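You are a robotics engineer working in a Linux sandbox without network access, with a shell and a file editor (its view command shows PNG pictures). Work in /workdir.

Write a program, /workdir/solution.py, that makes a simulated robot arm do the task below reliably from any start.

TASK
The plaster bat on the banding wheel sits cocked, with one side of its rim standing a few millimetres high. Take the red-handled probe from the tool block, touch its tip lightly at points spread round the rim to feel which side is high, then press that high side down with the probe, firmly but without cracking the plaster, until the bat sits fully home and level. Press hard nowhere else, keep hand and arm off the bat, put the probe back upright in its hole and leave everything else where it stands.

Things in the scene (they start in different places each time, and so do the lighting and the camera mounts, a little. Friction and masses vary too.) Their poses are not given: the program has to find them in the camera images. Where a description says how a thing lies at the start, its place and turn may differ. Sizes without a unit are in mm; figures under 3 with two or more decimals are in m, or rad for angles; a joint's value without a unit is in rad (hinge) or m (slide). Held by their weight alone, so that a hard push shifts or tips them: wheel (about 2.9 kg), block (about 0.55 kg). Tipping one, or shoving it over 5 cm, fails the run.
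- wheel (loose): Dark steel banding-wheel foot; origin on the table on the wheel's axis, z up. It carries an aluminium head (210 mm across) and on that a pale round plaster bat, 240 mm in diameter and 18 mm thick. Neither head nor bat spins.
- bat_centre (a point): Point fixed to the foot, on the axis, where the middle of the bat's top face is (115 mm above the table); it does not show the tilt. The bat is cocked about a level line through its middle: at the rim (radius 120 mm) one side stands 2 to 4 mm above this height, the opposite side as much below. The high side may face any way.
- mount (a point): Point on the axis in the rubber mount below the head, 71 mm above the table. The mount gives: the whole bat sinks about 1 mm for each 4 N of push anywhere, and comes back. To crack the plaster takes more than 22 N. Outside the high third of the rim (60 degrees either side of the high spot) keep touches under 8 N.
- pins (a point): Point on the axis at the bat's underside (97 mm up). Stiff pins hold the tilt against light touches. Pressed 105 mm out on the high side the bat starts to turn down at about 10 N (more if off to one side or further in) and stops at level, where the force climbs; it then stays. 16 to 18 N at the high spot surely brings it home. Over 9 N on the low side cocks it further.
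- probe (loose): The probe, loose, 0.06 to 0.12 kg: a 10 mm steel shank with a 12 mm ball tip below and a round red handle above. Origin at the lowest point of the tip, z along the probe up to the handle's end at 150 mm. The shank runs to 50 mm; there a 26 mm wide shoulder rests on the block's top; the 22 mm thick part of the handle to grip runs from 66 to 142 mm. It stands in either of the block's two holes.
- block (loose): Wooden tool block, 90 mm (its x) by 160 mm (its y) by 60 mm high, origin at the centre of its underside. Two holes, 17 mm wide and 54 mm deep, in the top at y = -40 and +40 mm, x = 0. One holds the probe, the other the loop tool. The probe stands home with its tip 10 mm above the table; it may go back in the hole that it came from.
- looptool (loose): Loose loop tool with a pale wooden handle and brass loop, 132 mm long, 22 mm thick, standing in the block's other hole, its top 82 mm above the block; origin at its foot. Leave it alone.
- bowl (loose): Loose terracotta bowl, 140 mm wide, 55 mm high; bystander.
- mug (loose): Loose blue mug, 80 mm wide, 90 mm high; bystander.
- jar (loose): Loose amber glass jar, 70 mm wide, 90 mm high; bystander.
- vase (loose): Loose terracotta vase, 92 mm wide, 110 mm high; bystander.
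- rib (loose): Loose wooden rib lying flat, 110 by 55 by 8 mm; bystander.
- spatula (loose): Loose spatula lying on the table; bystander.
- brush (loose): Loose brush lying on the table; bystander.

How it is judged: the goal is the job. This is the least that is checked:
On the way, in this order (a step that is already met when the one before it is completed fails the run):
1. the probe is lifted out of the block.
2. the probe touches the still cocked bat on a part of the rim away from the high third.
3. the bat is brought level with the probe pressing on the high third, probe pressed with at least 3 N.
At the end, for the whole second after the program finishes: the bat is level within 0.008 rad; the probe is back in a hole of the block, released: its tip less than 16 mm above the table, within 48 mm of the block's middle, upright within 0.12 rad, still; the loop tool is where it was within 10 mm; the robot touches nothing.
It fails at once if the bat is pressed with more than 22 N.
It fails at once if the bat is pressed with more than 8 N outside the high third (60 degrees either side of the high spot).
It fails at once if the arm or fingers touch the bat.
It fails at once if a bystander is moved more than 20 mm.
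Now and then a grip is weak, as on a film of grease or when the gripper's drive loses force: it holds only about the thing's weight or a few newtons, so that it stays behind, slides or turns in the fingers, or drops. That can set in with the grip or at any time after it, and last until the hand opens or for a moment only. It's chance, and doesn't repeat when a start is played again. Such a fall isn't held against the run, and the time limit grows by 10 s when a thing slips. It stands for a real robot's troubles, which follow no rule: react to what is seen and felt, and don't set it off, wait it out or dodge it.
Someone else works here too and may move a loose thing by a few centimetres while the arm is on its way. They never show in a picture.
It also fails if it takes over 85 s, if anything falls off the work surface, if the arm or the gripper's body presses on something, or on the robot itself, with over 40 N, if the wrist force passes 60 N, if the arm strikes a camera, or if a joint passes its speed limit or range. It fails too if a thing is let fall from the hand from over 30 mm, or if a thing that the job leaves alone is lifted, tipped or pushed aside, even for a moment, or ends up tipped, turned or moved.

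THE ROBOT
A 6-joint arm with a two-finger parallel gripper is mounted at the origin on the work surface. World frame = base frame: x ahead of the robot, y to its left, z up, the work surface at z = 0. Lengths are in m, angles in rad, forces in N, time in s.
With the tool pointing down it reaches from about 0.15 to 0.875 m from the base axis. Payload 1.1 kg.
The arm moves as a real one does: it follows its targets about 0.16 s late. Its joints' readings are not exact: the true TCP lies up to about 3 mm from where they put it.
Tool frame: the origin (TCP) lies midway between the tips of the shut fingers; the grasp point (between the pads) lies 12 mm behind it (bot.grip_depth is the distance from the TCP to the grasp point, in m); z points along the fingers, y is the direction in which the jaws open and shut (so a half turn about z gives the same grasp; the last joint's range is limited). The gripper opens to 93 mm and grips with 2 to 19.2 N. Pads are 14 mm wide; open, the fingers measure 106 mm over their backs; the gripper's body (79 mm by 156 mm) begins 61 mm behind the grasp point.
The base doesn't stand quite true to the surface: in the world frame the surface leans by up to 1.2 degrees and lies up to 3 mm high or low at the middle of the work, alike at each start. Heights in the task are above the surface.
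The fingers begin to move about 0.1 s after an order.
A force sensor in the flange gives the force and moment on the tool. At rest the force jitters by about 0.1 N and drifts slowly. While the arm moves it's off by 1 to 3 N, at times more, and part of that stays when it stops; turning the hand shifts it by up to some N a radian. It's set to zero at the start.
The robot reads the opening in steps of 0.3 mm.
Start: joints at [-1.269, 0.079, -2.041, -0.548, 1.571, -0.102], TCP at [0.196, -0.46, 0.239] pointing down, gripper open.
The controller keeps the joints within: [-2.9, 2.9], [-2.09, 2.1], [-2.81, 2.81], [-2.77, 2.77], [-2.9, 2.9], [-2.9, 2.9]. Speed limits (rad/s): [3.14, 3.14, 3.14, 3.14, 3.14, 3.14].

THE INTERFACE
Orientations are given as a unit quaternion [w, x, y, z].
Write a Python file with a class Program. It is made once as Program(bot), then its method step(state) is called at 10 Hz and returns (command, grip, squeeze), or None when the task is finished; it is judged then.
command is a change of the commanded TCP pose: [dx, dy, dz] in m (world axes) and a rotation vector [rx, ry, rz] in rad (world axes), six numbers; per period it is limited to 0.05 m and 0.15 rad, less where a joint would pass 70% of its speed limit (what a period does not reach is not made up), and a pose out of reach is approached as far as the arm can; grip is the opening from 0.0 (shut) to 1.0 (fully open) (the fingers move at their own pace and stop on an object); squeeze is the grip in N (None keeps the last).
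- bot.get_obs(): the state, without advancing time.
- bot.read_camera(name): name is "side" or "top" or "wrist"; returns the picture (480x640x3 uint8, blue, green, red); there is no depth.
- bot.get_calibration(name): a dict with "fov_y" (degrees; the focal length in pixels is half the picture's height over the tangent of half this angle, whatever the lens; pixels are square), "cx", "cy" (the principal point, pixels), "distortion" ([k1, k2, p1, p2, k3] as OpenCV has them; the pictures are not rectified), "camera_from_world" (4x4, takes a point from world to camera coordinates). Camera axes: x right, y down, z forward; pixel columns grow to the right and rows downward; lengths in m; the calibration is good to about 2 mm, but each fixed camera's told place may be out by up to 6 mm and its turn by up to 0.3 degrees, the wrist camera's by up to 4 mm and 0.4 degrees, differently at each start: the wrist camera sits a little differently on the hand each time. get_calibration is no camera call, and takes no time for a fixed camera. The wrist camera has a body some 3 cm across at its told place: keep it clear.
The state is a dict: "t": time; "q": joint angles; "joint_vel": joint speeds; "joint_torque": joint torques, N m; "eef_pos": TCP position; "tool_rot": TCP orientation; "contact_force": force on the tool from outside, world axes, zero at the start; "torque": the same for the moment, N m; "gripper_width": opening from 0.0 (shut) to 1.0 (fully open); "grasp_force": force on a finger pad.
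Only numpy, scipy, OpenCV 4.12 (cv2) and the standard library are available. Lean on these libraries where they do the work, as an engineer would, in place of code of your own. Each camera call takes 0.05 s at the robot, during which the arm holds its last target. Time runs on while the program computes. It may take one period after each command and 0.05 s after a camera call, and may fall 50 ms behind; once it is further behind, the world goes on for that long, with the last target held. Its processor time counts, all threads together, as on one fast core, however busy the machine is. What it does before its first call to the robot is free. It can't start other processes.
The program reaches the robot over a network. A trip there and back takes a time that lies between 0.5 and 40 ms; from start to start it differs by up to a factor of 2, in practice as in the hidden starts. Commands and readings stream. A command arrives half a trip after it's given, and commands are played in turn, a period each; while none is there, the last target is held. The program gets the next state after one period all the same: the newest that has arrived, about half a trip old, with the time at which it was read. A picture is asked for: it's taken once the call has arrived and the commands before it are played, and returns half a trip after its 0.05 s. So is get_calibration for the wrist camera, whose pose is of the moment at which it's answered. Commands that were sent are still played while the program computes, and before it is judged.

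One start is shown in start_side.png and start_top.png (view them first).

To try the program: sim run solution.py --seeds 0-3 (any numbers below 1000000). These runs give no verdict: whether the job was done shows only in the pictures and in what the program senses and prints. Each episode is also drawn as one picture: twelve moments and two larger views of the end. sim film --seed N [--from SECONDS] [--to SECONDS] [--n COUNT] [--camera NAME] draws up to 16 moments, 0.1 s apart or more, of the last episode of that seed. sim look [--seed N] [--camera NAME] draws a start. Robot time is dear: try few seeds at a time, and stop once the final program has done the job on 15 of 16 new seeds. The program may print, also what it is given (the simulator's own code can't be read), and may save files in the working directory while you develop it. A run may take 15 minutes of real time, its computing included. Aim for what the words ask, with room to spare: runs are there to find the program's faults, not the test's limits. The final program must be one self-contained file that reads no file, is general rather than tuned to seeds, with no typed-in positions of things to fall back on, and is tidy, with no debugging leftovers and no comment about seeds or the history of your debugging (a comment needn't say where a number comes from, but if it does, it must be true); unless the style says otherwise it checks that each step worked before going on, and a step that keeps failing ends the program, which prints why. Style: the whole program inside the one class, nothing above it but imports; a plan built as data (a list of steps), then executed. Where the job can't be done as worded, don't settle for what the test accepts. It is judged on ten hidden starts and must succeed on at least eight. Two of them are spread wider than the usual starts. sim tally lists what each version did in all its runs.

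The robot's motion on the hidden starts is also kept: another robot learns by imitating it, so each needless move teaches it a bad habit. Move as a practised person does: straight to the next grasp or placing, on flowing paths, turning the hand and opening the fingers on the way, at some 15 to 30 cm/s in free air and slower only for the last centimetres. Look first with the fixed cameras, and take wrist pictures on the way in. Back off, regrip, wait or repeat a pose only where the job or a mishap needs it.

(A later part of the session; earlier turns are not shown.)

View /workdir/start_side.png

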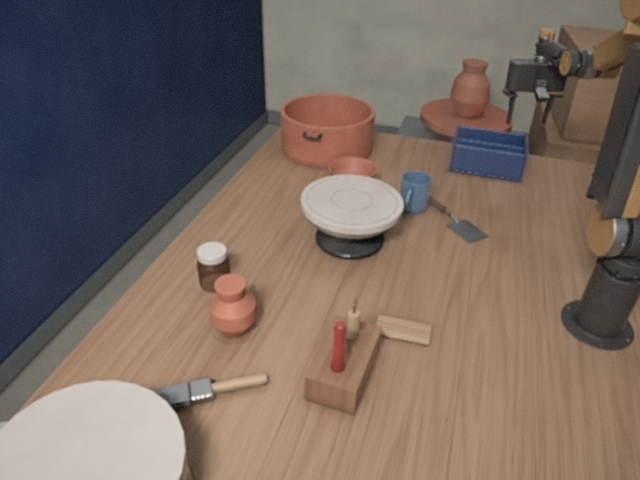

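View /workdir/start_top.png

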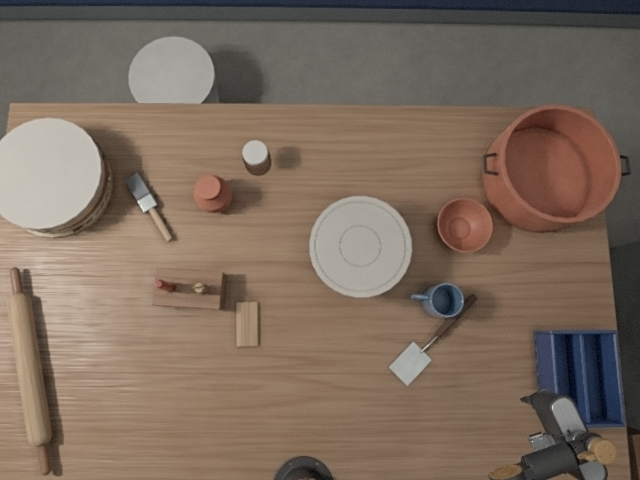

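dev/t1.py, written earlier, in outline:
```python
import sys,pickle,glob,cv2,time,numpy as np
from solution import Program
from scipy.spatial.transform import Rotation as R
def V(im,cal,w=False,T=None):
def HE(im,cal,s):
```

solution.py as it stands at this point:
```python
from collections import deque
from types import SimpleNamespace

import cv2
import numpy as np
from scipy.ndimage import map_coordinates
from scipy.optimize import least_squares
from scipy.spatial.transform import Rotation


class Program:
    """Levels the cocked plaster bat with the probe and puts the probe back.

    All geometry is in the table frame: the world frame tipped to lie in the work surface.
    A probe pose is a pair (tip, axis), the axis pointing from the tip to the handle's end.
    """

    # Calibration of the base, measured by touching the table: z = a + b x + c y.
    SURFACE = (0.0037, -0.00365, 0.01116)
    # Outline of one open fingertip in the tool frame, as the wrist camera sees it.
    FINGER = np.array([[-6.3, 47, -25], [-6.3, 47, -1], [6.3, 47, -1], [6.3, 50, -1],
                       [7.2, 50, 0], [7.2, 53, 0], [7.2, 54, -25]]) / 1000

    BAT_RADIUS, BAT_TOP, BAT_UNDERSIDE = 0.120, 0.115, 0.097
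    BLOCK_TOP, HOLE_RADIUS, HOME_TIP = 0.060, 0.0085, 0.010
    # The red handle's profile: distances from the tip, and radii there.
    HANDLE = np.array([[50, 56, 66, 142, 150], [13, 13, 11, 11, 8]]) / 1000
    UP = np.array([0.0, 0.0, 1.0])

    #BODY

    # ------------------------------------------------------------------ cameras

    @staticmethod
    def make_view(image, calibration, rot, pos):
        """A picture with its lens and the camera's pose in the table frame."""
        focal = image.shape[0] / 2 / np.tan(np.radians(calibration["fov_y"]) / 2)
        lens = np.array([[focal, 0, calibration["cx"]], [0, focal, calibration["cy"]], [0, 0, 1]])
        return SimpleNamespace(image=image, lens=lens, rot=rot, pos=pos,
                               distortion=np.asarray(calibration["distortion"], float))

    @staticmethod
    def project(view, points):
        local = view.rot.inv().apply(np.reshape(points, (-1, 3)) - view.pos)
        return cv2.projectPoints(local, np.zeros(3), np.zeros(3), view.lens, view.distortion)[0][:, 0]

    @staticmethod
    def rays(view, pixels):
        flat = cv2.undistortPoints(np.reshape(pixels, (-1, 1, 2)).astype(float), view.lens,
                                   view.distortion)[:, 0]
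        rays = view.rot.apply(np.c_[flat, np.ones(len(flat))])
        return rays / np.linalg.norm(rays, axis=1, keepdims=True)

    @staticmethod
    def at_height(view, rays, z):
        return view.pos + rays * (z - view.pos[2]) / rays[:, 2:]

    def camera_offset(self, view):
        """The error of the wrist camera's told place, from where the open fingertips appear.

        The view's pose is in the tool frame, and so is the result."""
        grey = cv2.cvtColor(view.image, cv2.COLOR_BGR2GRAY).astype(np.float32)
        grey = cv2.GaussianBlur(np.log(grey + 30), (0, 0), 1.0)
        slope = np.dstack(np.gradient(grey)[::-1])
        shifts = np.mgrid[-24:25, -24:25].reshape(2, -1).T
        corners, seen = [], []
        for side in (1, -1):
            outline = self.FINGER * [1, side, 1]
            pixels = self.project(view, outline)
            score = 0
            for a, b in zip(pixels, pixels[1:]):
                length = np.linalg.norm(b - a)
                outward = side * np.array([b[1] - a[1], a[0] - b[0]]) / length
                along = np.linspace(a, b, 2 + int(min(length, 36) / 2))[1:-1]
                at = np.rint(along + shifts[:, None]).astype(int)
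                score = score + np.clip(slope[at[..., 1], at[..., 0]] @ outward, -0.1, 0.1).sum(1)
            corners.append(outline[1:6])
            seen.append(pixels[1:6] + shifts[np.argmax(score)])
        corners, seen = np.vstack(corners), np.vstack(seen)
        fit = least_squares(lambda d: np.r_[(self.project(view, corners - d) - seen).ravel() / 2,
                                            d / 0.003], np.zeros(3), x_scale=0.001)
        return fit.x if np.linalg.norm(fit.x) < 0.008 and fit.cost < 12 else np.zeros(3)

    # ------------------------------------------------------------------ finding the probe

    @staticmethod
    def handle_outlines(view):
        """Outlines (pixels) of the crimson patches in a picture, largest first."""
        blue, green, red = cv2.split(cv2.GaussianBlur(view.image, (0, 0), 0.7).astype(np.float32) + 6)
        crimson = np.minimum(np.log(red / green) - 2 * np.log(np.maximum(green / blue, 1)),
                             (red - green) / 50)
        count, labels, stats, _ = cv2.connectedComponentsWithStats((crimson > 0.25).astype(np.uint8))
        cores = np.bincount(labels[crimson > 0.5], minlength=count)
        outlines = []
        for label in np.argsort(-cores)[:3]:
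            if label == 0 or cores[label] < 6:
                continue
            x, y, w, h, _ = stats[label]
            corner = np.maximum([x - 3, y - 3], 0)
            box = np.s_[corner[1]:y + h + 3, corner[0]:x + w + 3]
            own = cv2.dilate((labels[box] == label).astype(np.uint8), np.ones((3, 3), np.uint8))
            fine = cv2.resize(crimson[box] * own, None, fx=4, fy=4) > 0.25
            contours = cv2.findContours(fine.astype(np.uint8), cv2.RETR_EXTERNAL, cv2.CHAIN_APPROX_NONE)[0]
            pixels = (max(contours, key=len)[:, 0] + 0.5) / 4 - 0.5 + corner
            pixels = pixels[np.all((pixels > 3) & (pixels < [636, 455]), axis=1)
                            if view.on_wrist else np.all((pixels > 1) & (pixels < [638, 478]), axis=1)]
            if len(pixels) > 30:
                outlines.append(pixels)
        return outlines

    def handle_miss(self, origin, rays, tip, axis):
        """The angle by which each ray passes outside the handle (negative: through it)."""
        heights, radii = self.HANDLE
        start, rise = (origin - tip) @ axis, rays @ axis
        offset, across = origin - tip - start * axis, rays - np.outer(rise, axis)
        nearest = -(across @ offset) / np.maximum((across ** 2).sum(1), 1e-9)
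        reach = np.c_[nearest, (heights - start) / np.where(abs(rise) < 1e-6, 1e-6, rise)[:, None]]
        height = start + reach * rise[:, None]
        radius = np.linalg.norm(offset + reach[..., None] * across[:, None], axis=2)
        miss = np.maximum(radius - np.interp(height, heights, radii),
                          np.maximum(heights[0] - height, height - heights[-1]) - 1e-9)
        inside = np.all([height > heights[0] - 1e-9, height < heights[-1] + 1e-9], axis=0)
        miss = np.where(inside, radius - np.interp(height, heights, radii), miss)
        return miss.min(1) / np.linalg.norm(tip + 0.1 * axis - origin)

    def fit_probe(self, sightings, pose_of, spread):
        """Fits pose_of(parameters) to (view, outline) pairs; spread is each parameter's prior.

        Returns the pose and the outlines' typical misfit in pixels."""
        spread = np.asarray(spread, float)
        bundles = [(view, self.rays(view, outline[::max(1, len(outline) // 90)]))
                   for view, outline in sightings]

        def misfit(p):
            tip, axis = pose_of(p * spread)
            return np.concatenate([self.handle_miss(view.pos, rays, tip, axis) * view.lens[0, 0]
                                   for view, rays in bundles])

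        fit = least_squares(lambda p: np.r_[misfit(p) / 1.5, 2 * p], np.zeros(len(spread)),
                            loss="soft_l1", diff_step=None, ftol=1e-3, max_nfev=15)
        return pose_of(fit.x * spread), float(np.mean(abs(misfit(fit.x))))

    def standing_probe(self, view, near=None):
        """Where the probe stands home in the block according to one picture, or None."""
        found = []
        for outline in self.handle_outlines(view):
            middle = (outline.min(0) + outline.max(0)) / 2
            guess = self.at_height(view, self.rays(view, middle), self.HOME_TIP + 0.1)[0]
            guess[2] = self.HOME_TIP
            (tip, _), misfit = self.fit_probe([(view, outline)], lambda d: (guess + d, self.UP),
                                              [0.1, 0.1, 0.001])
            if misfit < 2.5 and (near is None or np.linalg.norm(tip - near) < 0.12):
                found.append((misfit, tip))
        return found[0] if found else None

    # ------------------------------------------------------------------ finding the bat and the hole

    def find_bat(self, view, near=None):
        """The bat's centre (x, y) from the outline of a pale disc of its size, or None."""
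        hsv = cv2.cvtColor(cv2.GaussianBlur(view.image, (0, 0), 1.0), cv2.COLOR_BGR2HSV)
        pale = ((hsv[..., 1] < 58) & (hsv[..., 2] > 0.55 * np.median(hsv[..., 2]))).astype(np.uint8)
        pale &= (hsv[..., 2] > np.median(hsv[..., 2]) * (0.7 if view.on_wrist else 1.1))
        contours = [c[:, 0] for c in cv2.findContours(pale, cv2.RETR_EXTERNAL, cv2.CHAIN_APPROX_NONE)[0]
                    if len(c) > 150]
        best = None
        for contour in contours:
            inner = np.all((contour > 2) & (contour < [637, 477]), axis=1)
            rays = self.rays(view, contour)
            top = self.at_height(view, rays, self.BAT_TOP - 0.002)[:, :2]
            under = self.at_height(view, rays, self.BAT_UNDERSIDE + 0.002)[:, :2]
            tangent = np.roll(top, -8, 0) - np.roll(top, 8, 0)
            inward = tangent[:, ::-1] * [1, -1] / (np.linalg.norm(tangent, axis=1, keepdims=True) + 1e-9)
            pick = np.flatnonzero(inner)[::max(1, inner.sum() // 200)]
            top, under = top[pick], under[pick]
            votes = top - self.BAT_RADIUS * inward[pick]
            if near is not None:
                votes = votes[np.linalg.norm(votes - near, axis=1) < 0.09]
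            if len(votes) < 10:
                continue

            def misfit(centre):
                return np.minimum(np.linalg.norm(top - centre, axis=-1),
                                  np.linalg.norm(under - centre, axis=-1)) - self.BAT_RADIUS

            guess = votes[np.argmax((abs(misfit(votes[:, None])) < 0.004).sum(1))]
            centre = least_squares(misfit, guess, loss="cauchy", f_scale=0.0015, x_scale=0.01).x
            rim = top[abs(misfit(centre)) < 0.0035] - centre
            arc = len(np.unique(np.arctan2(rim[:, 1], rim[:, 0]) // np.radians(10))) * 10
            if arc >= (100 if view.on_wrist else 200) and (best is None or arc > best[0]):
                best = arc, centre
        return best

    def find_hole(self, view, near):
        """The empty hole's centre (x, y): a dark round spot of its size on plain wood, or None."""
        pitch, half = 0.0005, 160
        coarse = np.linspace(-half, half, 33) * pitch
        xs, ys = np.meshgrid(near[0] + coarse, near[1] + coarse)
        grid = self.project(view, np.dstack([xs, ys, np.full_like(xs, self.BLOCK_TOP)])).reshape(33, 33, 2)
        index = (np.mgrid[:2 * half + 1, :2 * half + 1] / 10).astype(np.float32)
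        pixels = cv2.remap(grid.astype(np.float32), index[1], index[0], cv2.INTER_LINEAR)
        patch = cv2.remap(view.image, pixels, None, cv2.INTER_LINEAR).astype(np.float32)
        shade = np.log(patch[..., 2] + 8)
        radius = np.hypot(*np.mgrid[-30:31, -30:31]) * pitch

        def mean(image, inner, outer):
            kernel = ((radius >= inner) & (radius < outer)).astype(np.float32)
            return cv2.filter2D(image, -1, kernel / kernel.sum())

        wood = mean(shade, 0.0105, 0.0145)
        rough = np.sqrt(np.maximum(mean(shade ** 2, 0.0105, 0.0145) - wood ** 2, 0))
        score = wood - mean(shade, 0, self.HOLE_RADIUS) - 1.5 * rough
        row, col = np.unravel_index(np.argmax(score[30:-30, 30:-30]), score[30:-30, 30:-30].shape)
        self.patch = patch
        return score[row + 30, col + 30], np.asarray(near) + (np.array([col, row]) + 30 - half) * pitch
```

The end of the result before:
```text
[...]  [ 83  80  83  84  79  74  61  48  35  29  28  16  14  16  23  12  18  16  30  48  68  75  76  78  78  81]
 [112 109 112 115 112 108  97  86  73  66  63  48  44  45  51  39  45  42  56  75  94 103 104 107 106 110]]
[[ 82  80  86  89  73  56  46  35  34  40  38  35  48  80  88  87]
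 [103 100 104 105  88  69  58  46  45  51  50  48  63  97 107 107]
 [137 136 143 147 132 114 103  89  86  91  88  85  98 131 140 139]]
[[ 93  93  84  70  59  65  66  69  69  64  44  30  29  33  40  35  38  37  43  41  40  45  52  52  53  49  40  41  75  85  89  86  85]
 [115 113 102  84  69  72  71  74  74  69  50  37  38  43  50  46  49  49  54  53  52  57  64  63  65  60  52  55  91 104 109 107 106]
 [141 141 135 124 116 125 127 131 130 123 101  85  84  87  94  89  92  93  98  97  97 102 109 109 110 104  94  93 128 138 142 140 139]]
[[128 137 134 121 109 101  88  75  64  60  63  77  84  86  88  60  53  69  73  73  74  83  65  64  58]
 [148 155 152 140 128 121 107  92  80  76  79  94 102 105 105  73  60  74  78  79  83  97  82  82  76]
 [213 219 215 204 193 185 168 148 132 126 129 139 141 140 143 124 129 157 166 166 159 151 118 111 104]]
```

```bash
cd /workdir; cat > dev/t2.py <<'E'
from t1 import *
log,pics=pickle.load(open(glob.glob('data/x3*')[0],'rb'))
W=[p for p in pics if p['n']=='wrist']
D=[pickle.load(open(f,'rb')) for f in sorted(glob.glob('data/s*.pk'))]
def qh(im):
    b,g,r=cv2.split(cv2.GaussianBlur(im,(0,0),.9).astype(np.float32)+4);return np.log(r*b/g/g),(g-b)/np.maximum(r-b,1),r,g
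for d in D:
  for n in('top','side'):
    q,h,r,g=qh(d[n][0]);m=(q>.22)&(r>1.3*g)
    k,l,st,c=cv2.connectedComponentsWithStats(m.astype(np.uint8))
    print(n,' | '.join('%d (%d,%d) q%.2f/%.2f h%.2f/%.2f'%(st[i,4],*c[i],*np.percentile(q[l==i],[50,95]),*np.percentile(h[l==i],[50,5])) for i in range(1,k) if st[i,4]>60))
ims=[]
for i in(5,11,13):
    q,h,r,g=qh(W[i]['im']);ims.append(np.hstack([np.clip(q*300,0,255),np.clip(h*500,0,255)]))
cv2.imwrite('pics/w.png',np.vstack(ims).astype(np.uint8))
E
python3 dev/t2.py
```

View /workdir/pics/w.png

```text
top 4615 (560,139) q0.25/0.34 h0.25/0.22 | 83 (587,190) q0.23/0.24 h0.26/0.25 | 588 (509,203) q0.26/0.30 h0.26/0.23 | 728 (461,220) q0.24/0.28 h0.26/0.24 | 174 (118,295) q0.33/0.50 h0.21/0.10
side 3091 (456,104) q0.26/0.35 h0.23/0.16 | 5786 (322,139) q0.27/0.39 h0.23/0.19 | 1743 (203,318) q0.26/0.33 h0.24/0.22 | 781 (330,403) q0.52/0.71 h0.14/0.05
top 1036 (549,121) q0.24/0.29 h0.26/0.24 | 198 (586,204) q0.23/0.28 h0.26/0.24 | 88 (457,221) q0.23/0.25 h0.26/0.26 | 91 (450,233) q0.23/0.25 h0.26/0.25 | 105 (182,287) q0.28/0.42 h0.22/0.09
side 2103 (463,117) q0.24/0.30 h0.24/0.15 | 4394 (325,137) q0.24/0.26 h0.24/0.23 | 129 (376,179) q0.23/0.24 h0.24/0.23 | 193 (242,302) q0.23/0.25 h0.25/0.24 | 723 (346,332) q0.58/0.72 h0.09/0.03 | 93 (255,320) q0.23/0.24 h0.25/0.24 | 82 (240,330) q0.22/0.23 h0.25/0.24
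top 7201 (558,164) q0.24/0.32 h0.25/0.22 | 985 (463,224) q0.25/0.28 h0.25/0.23 | 295 (503,214) q0.25/0.33 h0.25/0.23 | 74 (549,229) q0.23/0.26 h0.26/0.24 | 121 (159,262) q0.29/0.43 h0.22/0.10
side 3058 (462,112) q0.25/0.31 h0.24/0.19 | 5976 (328,144) q0.25/0.28 h0.24/0.23 | 1128 (210,322) q0.23/0.25 h0.25/0.24 | 684 (309,352) q0.59/0.72 h0.10/0.04
top 963 (565,120) q0.25/0.28 h0.26/0.24 | 119 (173,290) q0.29/0.41 h0.22/0.10
side 906 (460,123) q0.25/0.29 h0.24/0.00 | 624 (301,124) q0.23/0.27 h0.25/0.10 | 121 (343,133) q0.22/0.23 h0.25/0.25 | 175 (348,159) q0.23/0.24 h0.25/0.25 | 746 (347,361) q0.59/0.71 h0.08/0.03
top 9965 (572,167) q0.26/0.34 h0.24/0.21 | 234 (244,205) q0.24/0.27 h0.25/0.24 | 723 (523,214) q0.23/0.25 h0.25/0.24 | 1687 (475,242) q0.25/0.31 h0.24/0.22 | 151 (148,331) q0.33/0.47 h0.21/0.10
side 3267 (444,107) q0.27/0.33 h0.21/0.16 | 6508 (312,144) q0.27/0.29 h0.22/0.20 | 1625 (234,309) q0.24/0.26 h0.23/0.22 | 829 (390,397) q0.56/0.69 h0.10/0.05
top 1896 (557,122) q0.27/0.32 h0.25/0.22 | 267 (535,218) q0.24/0.26 h0.26/0.24 | 310 (449,235) q0.23/0.25 h0.26/0.25 | 102 (186,240) q0.29/0.40 h0.22/0.11
side 1547 (460,114) q0.25/0.31 h0.23/0.00 | 3817 (327,143) q0.24/0.32 h0.25/0.18 | 98 (373,198) q0.26/0.31 h0.25/0.23 | 595 (220,316) q0.25/0.29 h0.25/0.24 | 595 (286,327) q0.51/0.64 h0.11/0.05
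top 9803 (566,166) q0.25/0.29 h0.25/0.23 | 82 (185,205) q0.30/0.44 h0.20/0.12 | 801 (457,249) q0.23/0.25 h0.25/0.24
side 3674 (453,119) q0.26/0.34 h0.22/0.04 | 5638 (314,143) q0.26/0.30 h0.23/0.16 | 281 (367,188) q0.25/0.28 h0.23/0.22 | 1658 (194,304) q0.24/0.26 h0.24/0.23 | 689 (231,318) q0.56/0.70 h0.10/0.04
top 9747 (578,166) q0.25/0.31 h0.25/0.23 | 252 (521,214) q0.23/0.25 h0.26/0.25 | 1268 (469,234) q0.25/0.29 h0.25/0.23 | 134 (204,320) q0.31/0.47 h0.19/0.07
side 1359 (462,104) q0.25/0.30 h0.22/0.10 | 3216 (321,123) q0.23/0.25 h0.25/0.23 | 233 (293,145) q0.22/0.23 h0.25/0.24 | 63 (361,166) q0.22/0.23 h0.25/0.24 | 143 (229,301) q0.23/0.25 h0.25/0.25 | 659 (390,320) q0.54/0.66 h0.10/0.06 | 145 (239,327) q0.23/0.23 h0.25/0.25
```

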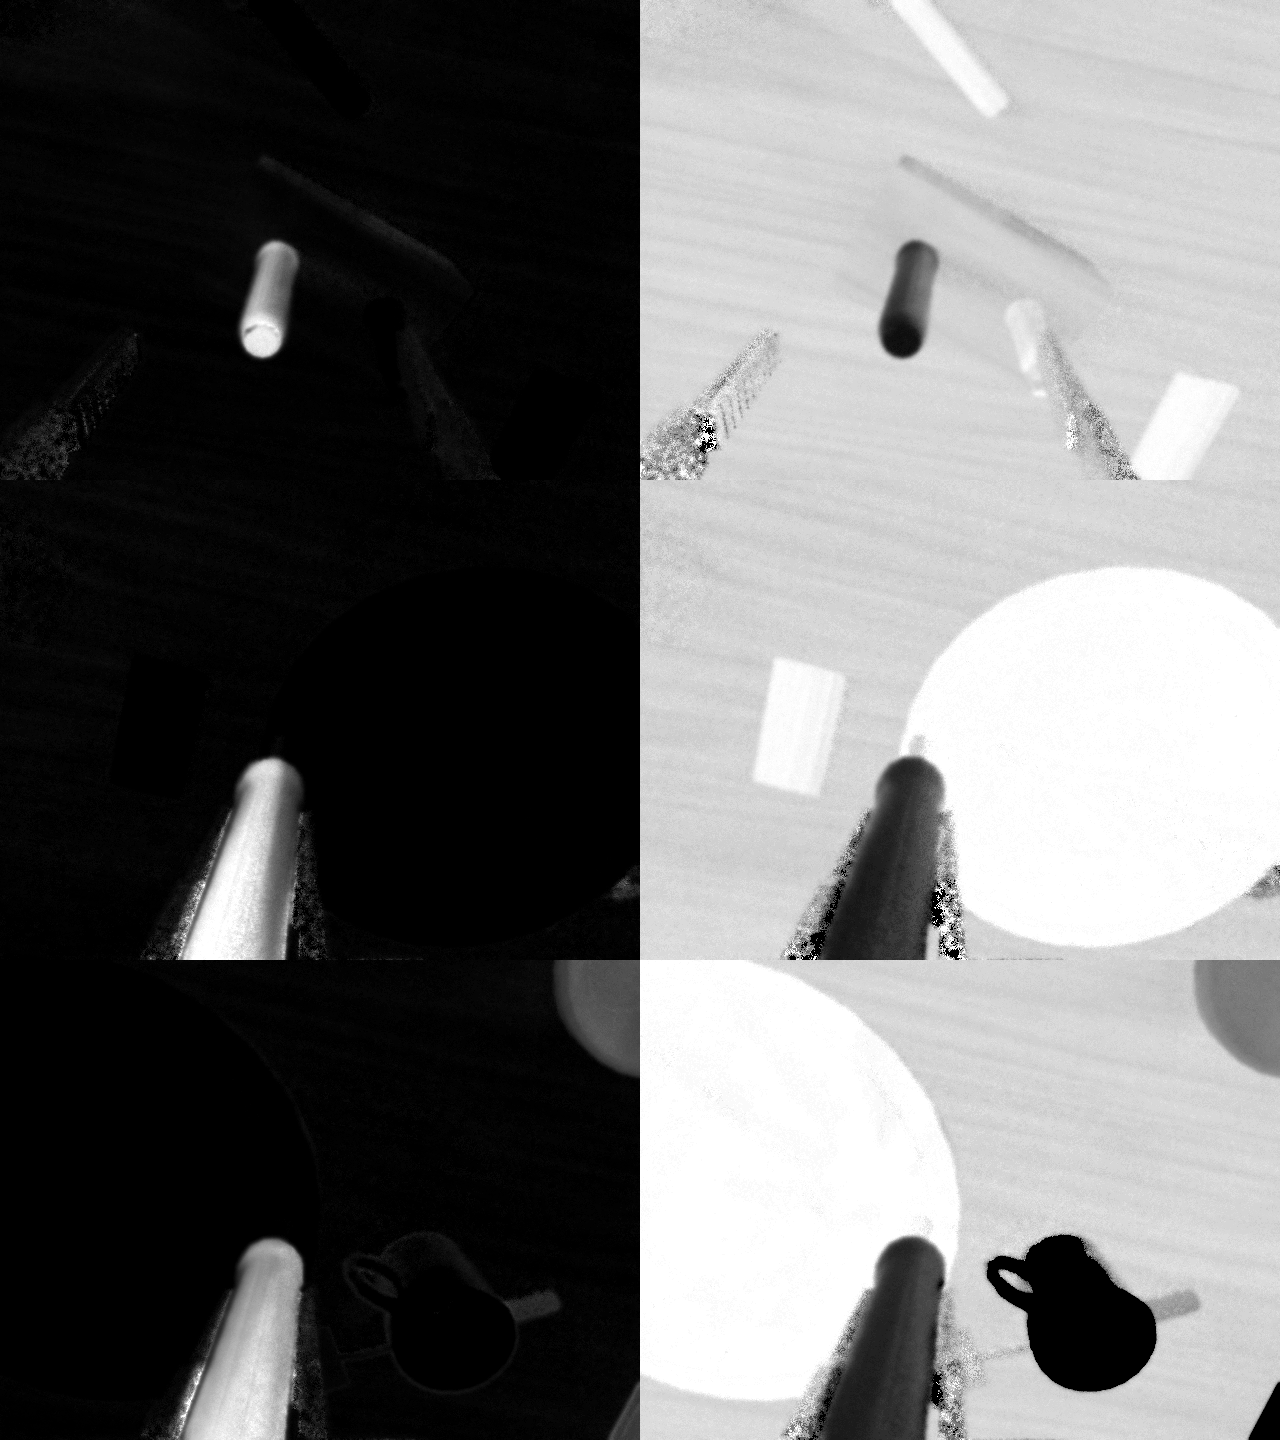

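```bash
cd /workdir; python3 - <<'E'
s=open('solution.py').read()
a=s.index('    @staticmethod\n    def handle_outlines');b=s.index('    def handle_miss')
s=s[:a]+'''    @staticmethod
    def handle_outlines(view):
        """Outlines (pixels) of the crimson patches in a picture, the reddest first."""
        smooth = cv2.GaussianBlur(view.image.astype(np.float32), (0, 0), 0.8) + 4
        blue, green, red = cv2.split(smooth)
        crimson = np.log(red * blue / green ** 2)
        mask = (crimson > 0.26) & (green - blue < 0.21 * (red - blue)) & (red - green > 20) & (green > 0.85 * blue)
        size = 5 if view.on_wrist else 2
        mask = cv2.morphologyEx(mask.astype(np.uint8), cv2.MORPH_OPEN, np.ones((size, size), np.uint8))
        count, labels = cv2.connectedComponents(mask)
        strong = np.bincount(labels[(crimson > 0.4) & (mask > 0)], minlength=count)
        outlines = []
        for label in np.argsort(-strong)[:3]:
            if strong[label] < 4:
                break
            contour = max(cv2.findContours((labels == label).astype(np.uint8), cv2.RETR_EXTERNAL,
                                           cv2.CHAIN_APPROX_NONE)[0], key=len)
            if len(contour) < 20:
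                continue
            # The colour fades towards the handle's sides, so move each point out to the sharpest edge.
            reach = 2 + 0.3 * cv2.contourArea(contour) / len(contour)
            points = gaussian_filter1d(contour[:, 0].astype(float), reach / 2, axis=0, mode="wrap")
            outward = (np.roll(points, 1, 0) - np.roll(points, -1, 0))[:, ::-1] * [1, -1]
            outward /= np.linalg.norm(outward, axis=1, keepdims=True) + 1e-9
            steps = np.arange(-2, reach + 1, 0.25)
            lines = (points[:, None] + steps[:, None] * outward[:, None]).astype(np.float32)
            colour = np.log(cv2.remap(smooth, lines, None, cv2.INTER_CUBIC, borderMode=cv2.BORDER_REPLICATE) + 20)
            colour = np.dstack([colour[..., 1], 3 * (colour[..., 2] + colour[..., 0] - 2 * colour[..., 1])])
            edge = np.linalg.norm(gaussian_filter1d(colour, 2, axis=1, order=1, mode="nearest"), axis=2)
            edge = gaussian_filter1d(edge, 1, axis=0, mode="wrap")
            pixels = lines[np.arange(len(lines)), np.argmax(edge, axis=1)]
            limit = [635, 450] if view.on_wrist else [637, 477]
            pixels = pixels[np.all((points > 3) & (points < limit), axis=1)]
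            if len(pixels) >= 20:
                outlines.append(pixels)
        return outlines

'''+s[b:]
s=s.replace("import map_coordinates","import gaussian_filter1d")
open('solution.py','w').write(s)
E
cat > dev/t2.py <<'E'
from t1 import *
log,pics=pickle.load(open(glob.glob('data/x3*')[0],'rb'))
W=[p for p in pics if p['n']=='wrist']
def show(v,s):
    O=P.handle_outlines(v);print([len(o) for o in O]);o=O[0];c=((o.min(0)+o.max(0))/2).astype(int);h=240//s;c=np.clip(c,h,[640-h,480-h])
    im=cv2.resize(v.image[c[1]-h:c[1]+h,c[0]-h:c[0]+h],None,fx=s,fy=s,interpolation=cv2.INTER_CUBIC)
    for q in ((o-c+h+.5)*s).astype(int):
        cv2.circle(im,q,1,(0,255,0),-1)
    return im
D=[pickle.load(open(f,'rb')) for f in sorted(glob.glob('data/s*.pk'))]
ims=[show(V(W[i]['im'],W[i]['c'],True),s) for i,s in((2,4),(4,4),(5,3),(6,2),(9,2),(11,2),(13,2),(14,2))]+[show(V(*D[i][n]),s) for i,n,s in((0,'side',6),(6,'side',6),(0,'top',12),(3,'top',12))]
cv2.imwrite('pics/w.png',np.vstack([np.hstack(ims[i:i+4]) for i in(0,4,8)]))
E
python3 dev/t2.py; python3 dev/t1.py
```

View /workdir/pics/w.png

```text
[95, 37]
[165]
[262]
[406]
[369]
[375]
[372]
[373]
[118, 127, 47]
[112]
[26]
[21]
[1.6967 4.1668 1.6324] (1.3883253718426174, array([0.457 , 0.4388, 0.01  ])) (1.5006776790143346, array([0.4629, 0.4305, 0.0098])) (360, array([ 0.5842, -0.1043])) (280, array([ 0.5855, -0.113 ])) 0.504
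[1.9071 0.3639 2.3306] (1.2364383709885234, array([0.4785, 0.2642, 0.01  ])) (0.9387305157898894, array([0.4694, 0.268 , 0.0098])) (360, array([ 0.643 , -0.1697])) (290, array([ 0.6363, -0.1596])) 0.276
[2.6768 0.9545 0.3023] (1.3601037280559711, array([0.5271, 0.3264, 0.01  ])) (1.1581557465103045, array([0.5269, 0.3323, 0.0098])) (360, array([ 0.4431, -0.1318])) (300, array([ 0.4472, -0.1278])) 0.309
[-0.2141  1.5483  2.1666] (1.3423108230302059, array([0.4396, 0.3171, 0.01  ])) (0.880675440351202, array([0.439 , 0.3206, 0.0098])) (360, array([ 0.5563, -0.1386])) (250, array([ 0.5576, -0.1527])) 0.278
[-0.999   1.5625 -1.5056] (1.330427102826902, array([0.3684, 0.3658, 0.01  ])) (0.8941781813659964, array([0.3692, 0.3694, 0.0098])) (360, array([ 0.6119, -0.0285])) (360, array([ 0.6169, -0.0228])) 0.281
[-2.8166  0.6001 -1.5175] None (1.348315576818337, array([0.5756, 0.2673, 0.0098])) (360, array([ 0.5896, -0.0819])) (310, array([ 0.591 , -0.0845])) 0.214
[-0.0806  0.3704  3.3409] None (0.6804076701136245, array([0.6667, 0.2639, 0.0099])) (360, array([ 0.6425, -0.1936])) (310, array([ 0.6446, -0.1944])) 0.276
[-0.1083  2.8551  1.6205] (1.2806694308211195, array([0.3888, 0.2317, 0.01  ])) (0.8671933756428645, array([0.392 , 0.2369, 0.0098])) (360, array([ 0.6419, -0.035 ])) (260, array([ 0.6497, -0.0451])) 0.265
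[0.0027 0.001  0.0003]
1 c0 (2.4597271474934206, array([ 0.5184,  0.3254, -0.0008])) 0.046
1 c None 0.046
2 c0 None 0.062
2 c None 0.045
3 c0 None 0.032
3 c None 0.04
4 c0 None 0.042
4 c None 0.04
5 c0 None 0.048
5 c None 0.05
6 c0 None 0.049
6 c None 0.051
7 c0 (1.533643992347659, array([0.5174, 0.3297, 0.0097])) 0.054
7 c (1.5337273244576053, array([0.5174, 0.3297, 0.0097])) 0.049
   inhand [0.005  0.0045 0.0682] [-0.0291 -0.     -0.9996] 1.1 282.56253 0.023
8 c0 (1.9390521941271395, array([0.5183, 0.3343, 0.012 ])) 0.057
8 c (1.9381334880688008, array([0.5183, 0.3343, 0.012 ])) 0.078
   inhand [0.0044 0.0004 0.0634] [ 0.0547  0.     -0.9985] 0.89 277.70303 0.026
9 (np.float32(0.63228893), array([0.5195, 0.3325])) 0.068
9 (np.float32(0.6325506), array([0.5195, 0.3325])) 0.06
   inhand [0.004  0.0001 0.0646] [ 0.0486 -0.     -0.9988] 1.88 278.12317 0.044
10 (np.float32(1.0174164), array([0.5185, 0.3325])) 0.067
10 (np.float32(1.0169394), array([0.5185, 0.3325])) 0.062
   inhand [0.0044 0.0003 0.0635] [ 0.0491  0.     -0.9988] 1.39 278.06442 0.027
11 (250, array([ 0.4362, -0.131 ])) 0.031
11 (250, array([ 0.4357, -0.135 ])) 0.027
   inhand [ 0.0037 -0.0006  0.0674] [ 0.0331 -0.     -0.9995] 2.27 277.95425 0.022
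12 (210, array([ 0.433 , -0.1268])) 0.022
12 (210, array([ 0.4418, -0.136 ])) 0.021
   inhand [0.0035 0.0003 0.0643] [ 0.0572 -0.     -0.9984] 1.45 278.36478 0.023
13 (170, array([ 0.4427, -0.1267])) 0.037
13 (170, array([ 0.434 , -0.1353])) 0.038
   inhand [0.0042 0.0004 0.0632] [ 0.0536 -0.     -0.9986] 1.19 278.18362 0.04
14 (200, array([ 0.4585, -0.1473])) 0.045
14 (200, array([ 0.4496, -0.1384])) 0.039
   inhand [0.0069 0.0002 0.0608] [ 0.0245 -0.     -0.9997] 1.92 278.22958 0.029
```

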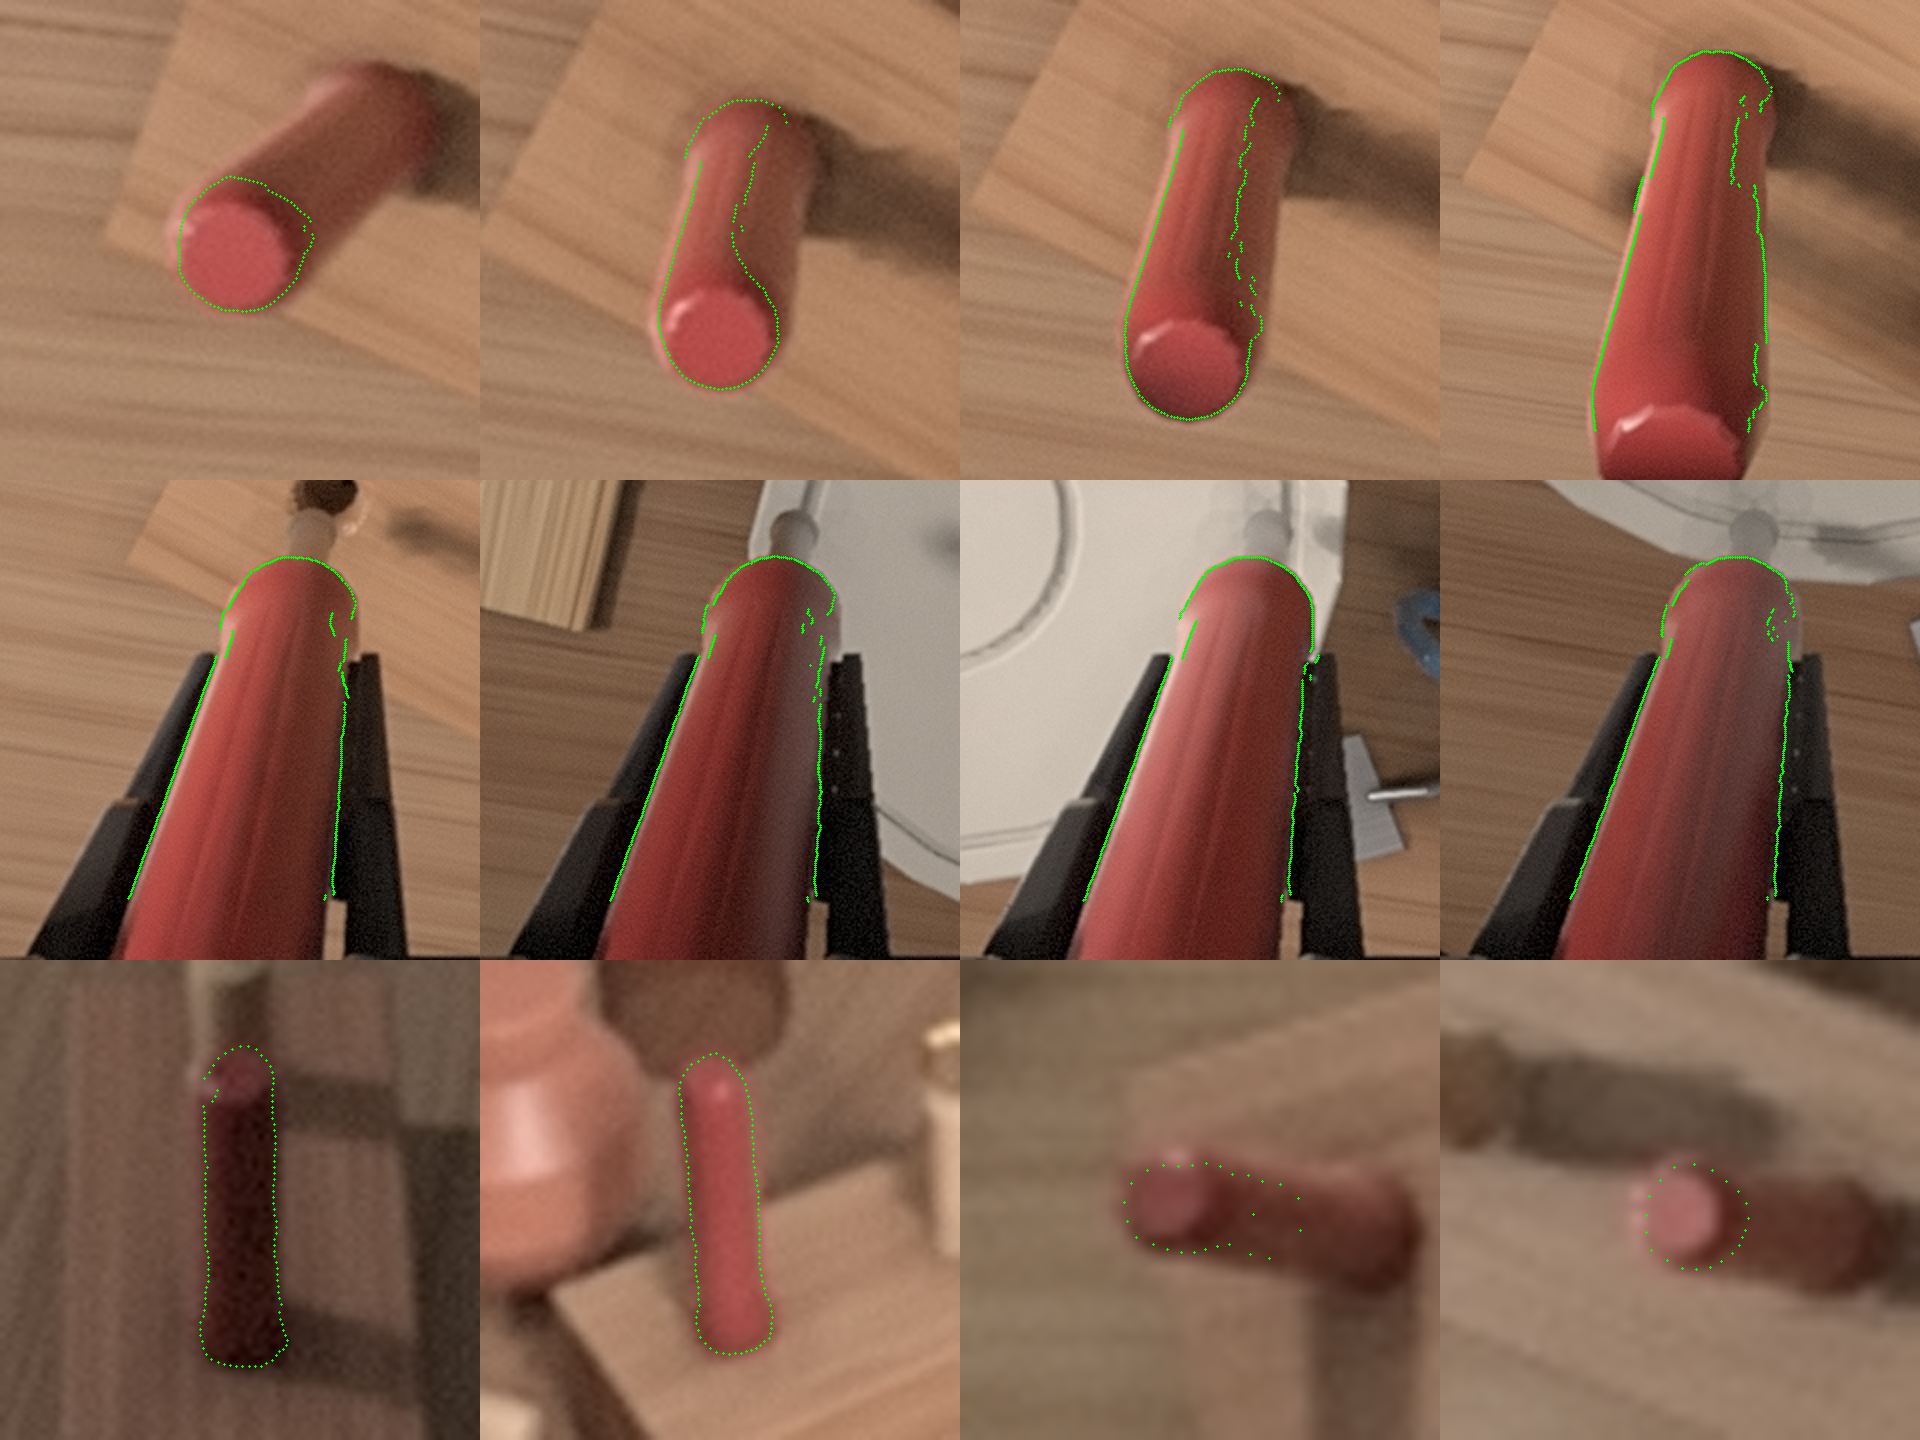

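```bash
cd /workdir; python3 - <<'E'
s=open('solution.py').read()
a=s.index('        mask = (crimson > 0.26)');b=s.index('        count, labels = cv2.connectedComponents(mask)')
s=s[:a]+'''        hue = (green - blue) / np.maximum(red - blue, 1)
        reddish = (crimson > 0.13) & (hue < 0.3) & (red - green > 18) & (green > 0.85 * blue)
        # Terracotta is as orange as the handle's sides, which mirror the wood, but it comes in broad patches.
        broad, thin = [np.ones((n, n), np.uint8) for n in ((31, 5) if view.on_wrist else (13, 3))]
        clay = cv2.morphologyEx((reddish & (hue > 0.2)).astype(np.uint8), cv2.MORPH_OPEN, broad)
        reddish &= (cv2.dilate(clay, broad) == 0) | (hue < 0.19)
        mask = cv2.morphologyEx(reddish.astype(np.uint8), cv2.MORPH_OPEN, thin)
'''+s[b:]
s=s.replace("(crimson > 0.4) & (mask > 0)","(crimson > 0.36) & (hue < 0.16) & (mask > 0)")
s=s.replace("reach = 2 + 0.3 *","reach = 1 + 0.15 *").replace("np.arange(-2, reach + 1, 0.25)","np.arange(-1.5, reach + 1, 0.25)").replace("reach / 2, axis=0","reach, axis=0")
open('solution.py','w').write(s)
E
python3 dev/t2.py; python3 dev/t1.py
```

View /workdir/pics/w.png

```text
[173]
[175]
[273]
[408]
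[373]
[372]
[373]
[374]
[130]
[122]
[58]
[51]
[1.6967 4.1668 1.6324] (0.7204043345612029, array([0.4585, 0.4415, 0.01  ])) (0.4463823710759267, array([0.4633, 0.4318, 0.01  ])) (360, array([ 0.5842, -0.1043])) (280, array([ 0.5855, -0.113 ])) 0.47
[1.9071 0.3639 2.3306] (0.805581674892765, array([0.4775, 0.2673, 0.01  ])) (0.42743009321249925, array([0.4692, 0.2702, 0.01  ])) (360, array([ 0.643 , -0.1697])) (290, array([ 0.6363, -0.1596])) 0.311
[2.6768 0.9545 0.3023] (0.7636677133322016, array([0.526 , 0.3296, 0.01  ])) (0.38081268095393456, array([0.527 , 0.3331, 0.0099])) (360, array([ 0.4431, -0.1318])) (300, array([ 0.4472, -0.1278])) 0.313
[-0.2141  1.5483  2.1666] (0.7442345617514631, array([0.4392, 0.3198, 0.01  ])) (0.2511950920889049, array([0.4393, 0.3213, 0.01  ])) (360, array([ 0.5563, -0.1386])) (250, array([ 0.5576, -0.1527])) 0.277
[-0.999   1.5625 -1.5056] (0.9195802760359888, array([0.3675, 0.3684, 0.01  ])) (0.3148284563346868, array([0.3693, 0.3702, 0.0101])) (360, array([ 0.6119, -0.0285])) (360, array([ 0.6169, -0.0228])) 0.251
[-2.8166  0.6001 -1.5175] (0.8728691740620362, array([0.574, 0.269, 0.01 ])) (0.4109288399643892, array([0.5762, 0.2681, 0.0099])) (360, array([ 0.5896, -0.0819])) (310, array([ 0.591 , -0.0845])) 0.212
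[-0.0806  0.3704  3.3409] (1.234945505120079, array([0.6606, 0.265 , 0.01  ])) (0.5868237453408233, array([0.6671, 0.2625, 0.0101])) (360, array([ 0.6425, -0.1936])) (310, array([ 0.6446, -0.1944])) 0.321
[-0.1083  2.8551  1.6205] (0.4589200171263449, array([0.3878, 0.2348, 0.01  ])) (0.3752267875058787, array([0.392 , 0.2381, 0.01  ])) (360, array([ 0.6419, -0.035 ])) (260, array([ 0.6497, -0.0451])) 0.285
[0.0027 0.001  0.0003]
1 c0 (1.2189441461893444, array([0.5191, 0.3201, 0.0089])) 0.037
1 c (1.2367039319675392, array([0.5237, 0.3537, 0.0091])) 0.038
2 c0 (0.835164812156898, array([0.5155, 0.3255, 0.0033])) 0.043
2 c (0.8309794070304025, array([0.5212, 0.3454, 0.003 ])) 0.04
3 c0 (0.6246077060933491, array([0.5158, 0.3276, 0.0055])) 0.035
3 c (0.6276882934028725, array([0.5191, 0.3379, 0.0042])) 0.036
4 c0 (0.6034968570458314, array([0.5166, 0.3309, 0.0052])) 0.033
4 c (0.6034342320209427, array([0.5166, 0.3309, 0.0052])) 0.04
5 c0 (0.714731201859762, array([0.5165, 0.3305, 0.0054])) 0.055
5 c (0.7136991348909528, array([0.5164, 0.3304, 0.0052])) 0.065
6 c0 (0.7551071921060751, array([0.5167, 0.3298, 0.0101])) 0.055
6 c (0.8440930317839497, array([0.5183, 0.3298, 0.0067])) 0.071
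7 c0 (0.5991827961517068, array([0.5179, 0.3298, 0.0102])) 0.069
7 c (0.5992039791732118, array([0.5179, 0.3298, 0.0102])) 0.069
   inhand [0.0099 0.0049 0.0586] [-0.0424 -0.     -0.9991] 0.48 282.2811 0.043
8 c0 (1.9720072400691977, array([0.5174, 0.3343, 0.0101])) 0.072
8 c (1.9717502598790153, array([0.5174, 0.3343, 0.0101])) 0.061
   inhand [0.0074 0.0006 0.0585] [ 0.0365  0.     -0.9993] 0.47 277.6314 0.024
9 (np.float32(0.63228893), array([0.5195, 0.3325])) 0.056
9 (np.float32(0.6325506), array([0.5195, 0.3325])) 0.047
   inhand [0.0075 0.0004 0.0592] [ 0.0269 -0.     -0.9996] 0.83 277.94644 0.025
10 (np.float32(1.0174164), array([0.5185, 0.3325])) 0.057
10 (np.float32(1.0169394), array([0.5185, 0.3325])) 0.046
   inhand [0.0075 0.0004 0.059 ] [ 0.0272  0.     -0.9996] 0.81 277.90012 0.03
11 (250, array([ 0.4362, -0.131 ])) 0.026
11 (250, array([ 0.4357, -0.135 ])) 0.021
   inhand [0.0078 0.0004 0.0591] [ 0.022  -0.     -0.9998] 0.87 277.55646 0.021
12 (210, array([ 0.433 , -0.1268])) 0.019
12 (210, array([ 0.4418, -0.136 ])) 0.017
   inhand [0.0058 0.0003 0.0613] [ 0.0387  0.     -0.9992] 0.99 277.8931 0.025
13 (170, array([ 0.4427, -0.1267])) 0.028
13 (170, array([ 0.434 , -0.1353])) 0.027
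   inhand [0.0059 0.0004 0.0607] [ 0.0412 -0.     -0.9991] 0.94 278.18246 0.023
14 (200, array([ 0.4585, -0.1473])) 0.042
14 (200, array([ 0.4496, -0.1384])) 0.033
   inhand [0.0088 0.0004 0.0577] [ 0.014  -0.     -0.9999] 0.58 278.1938 0.031
```

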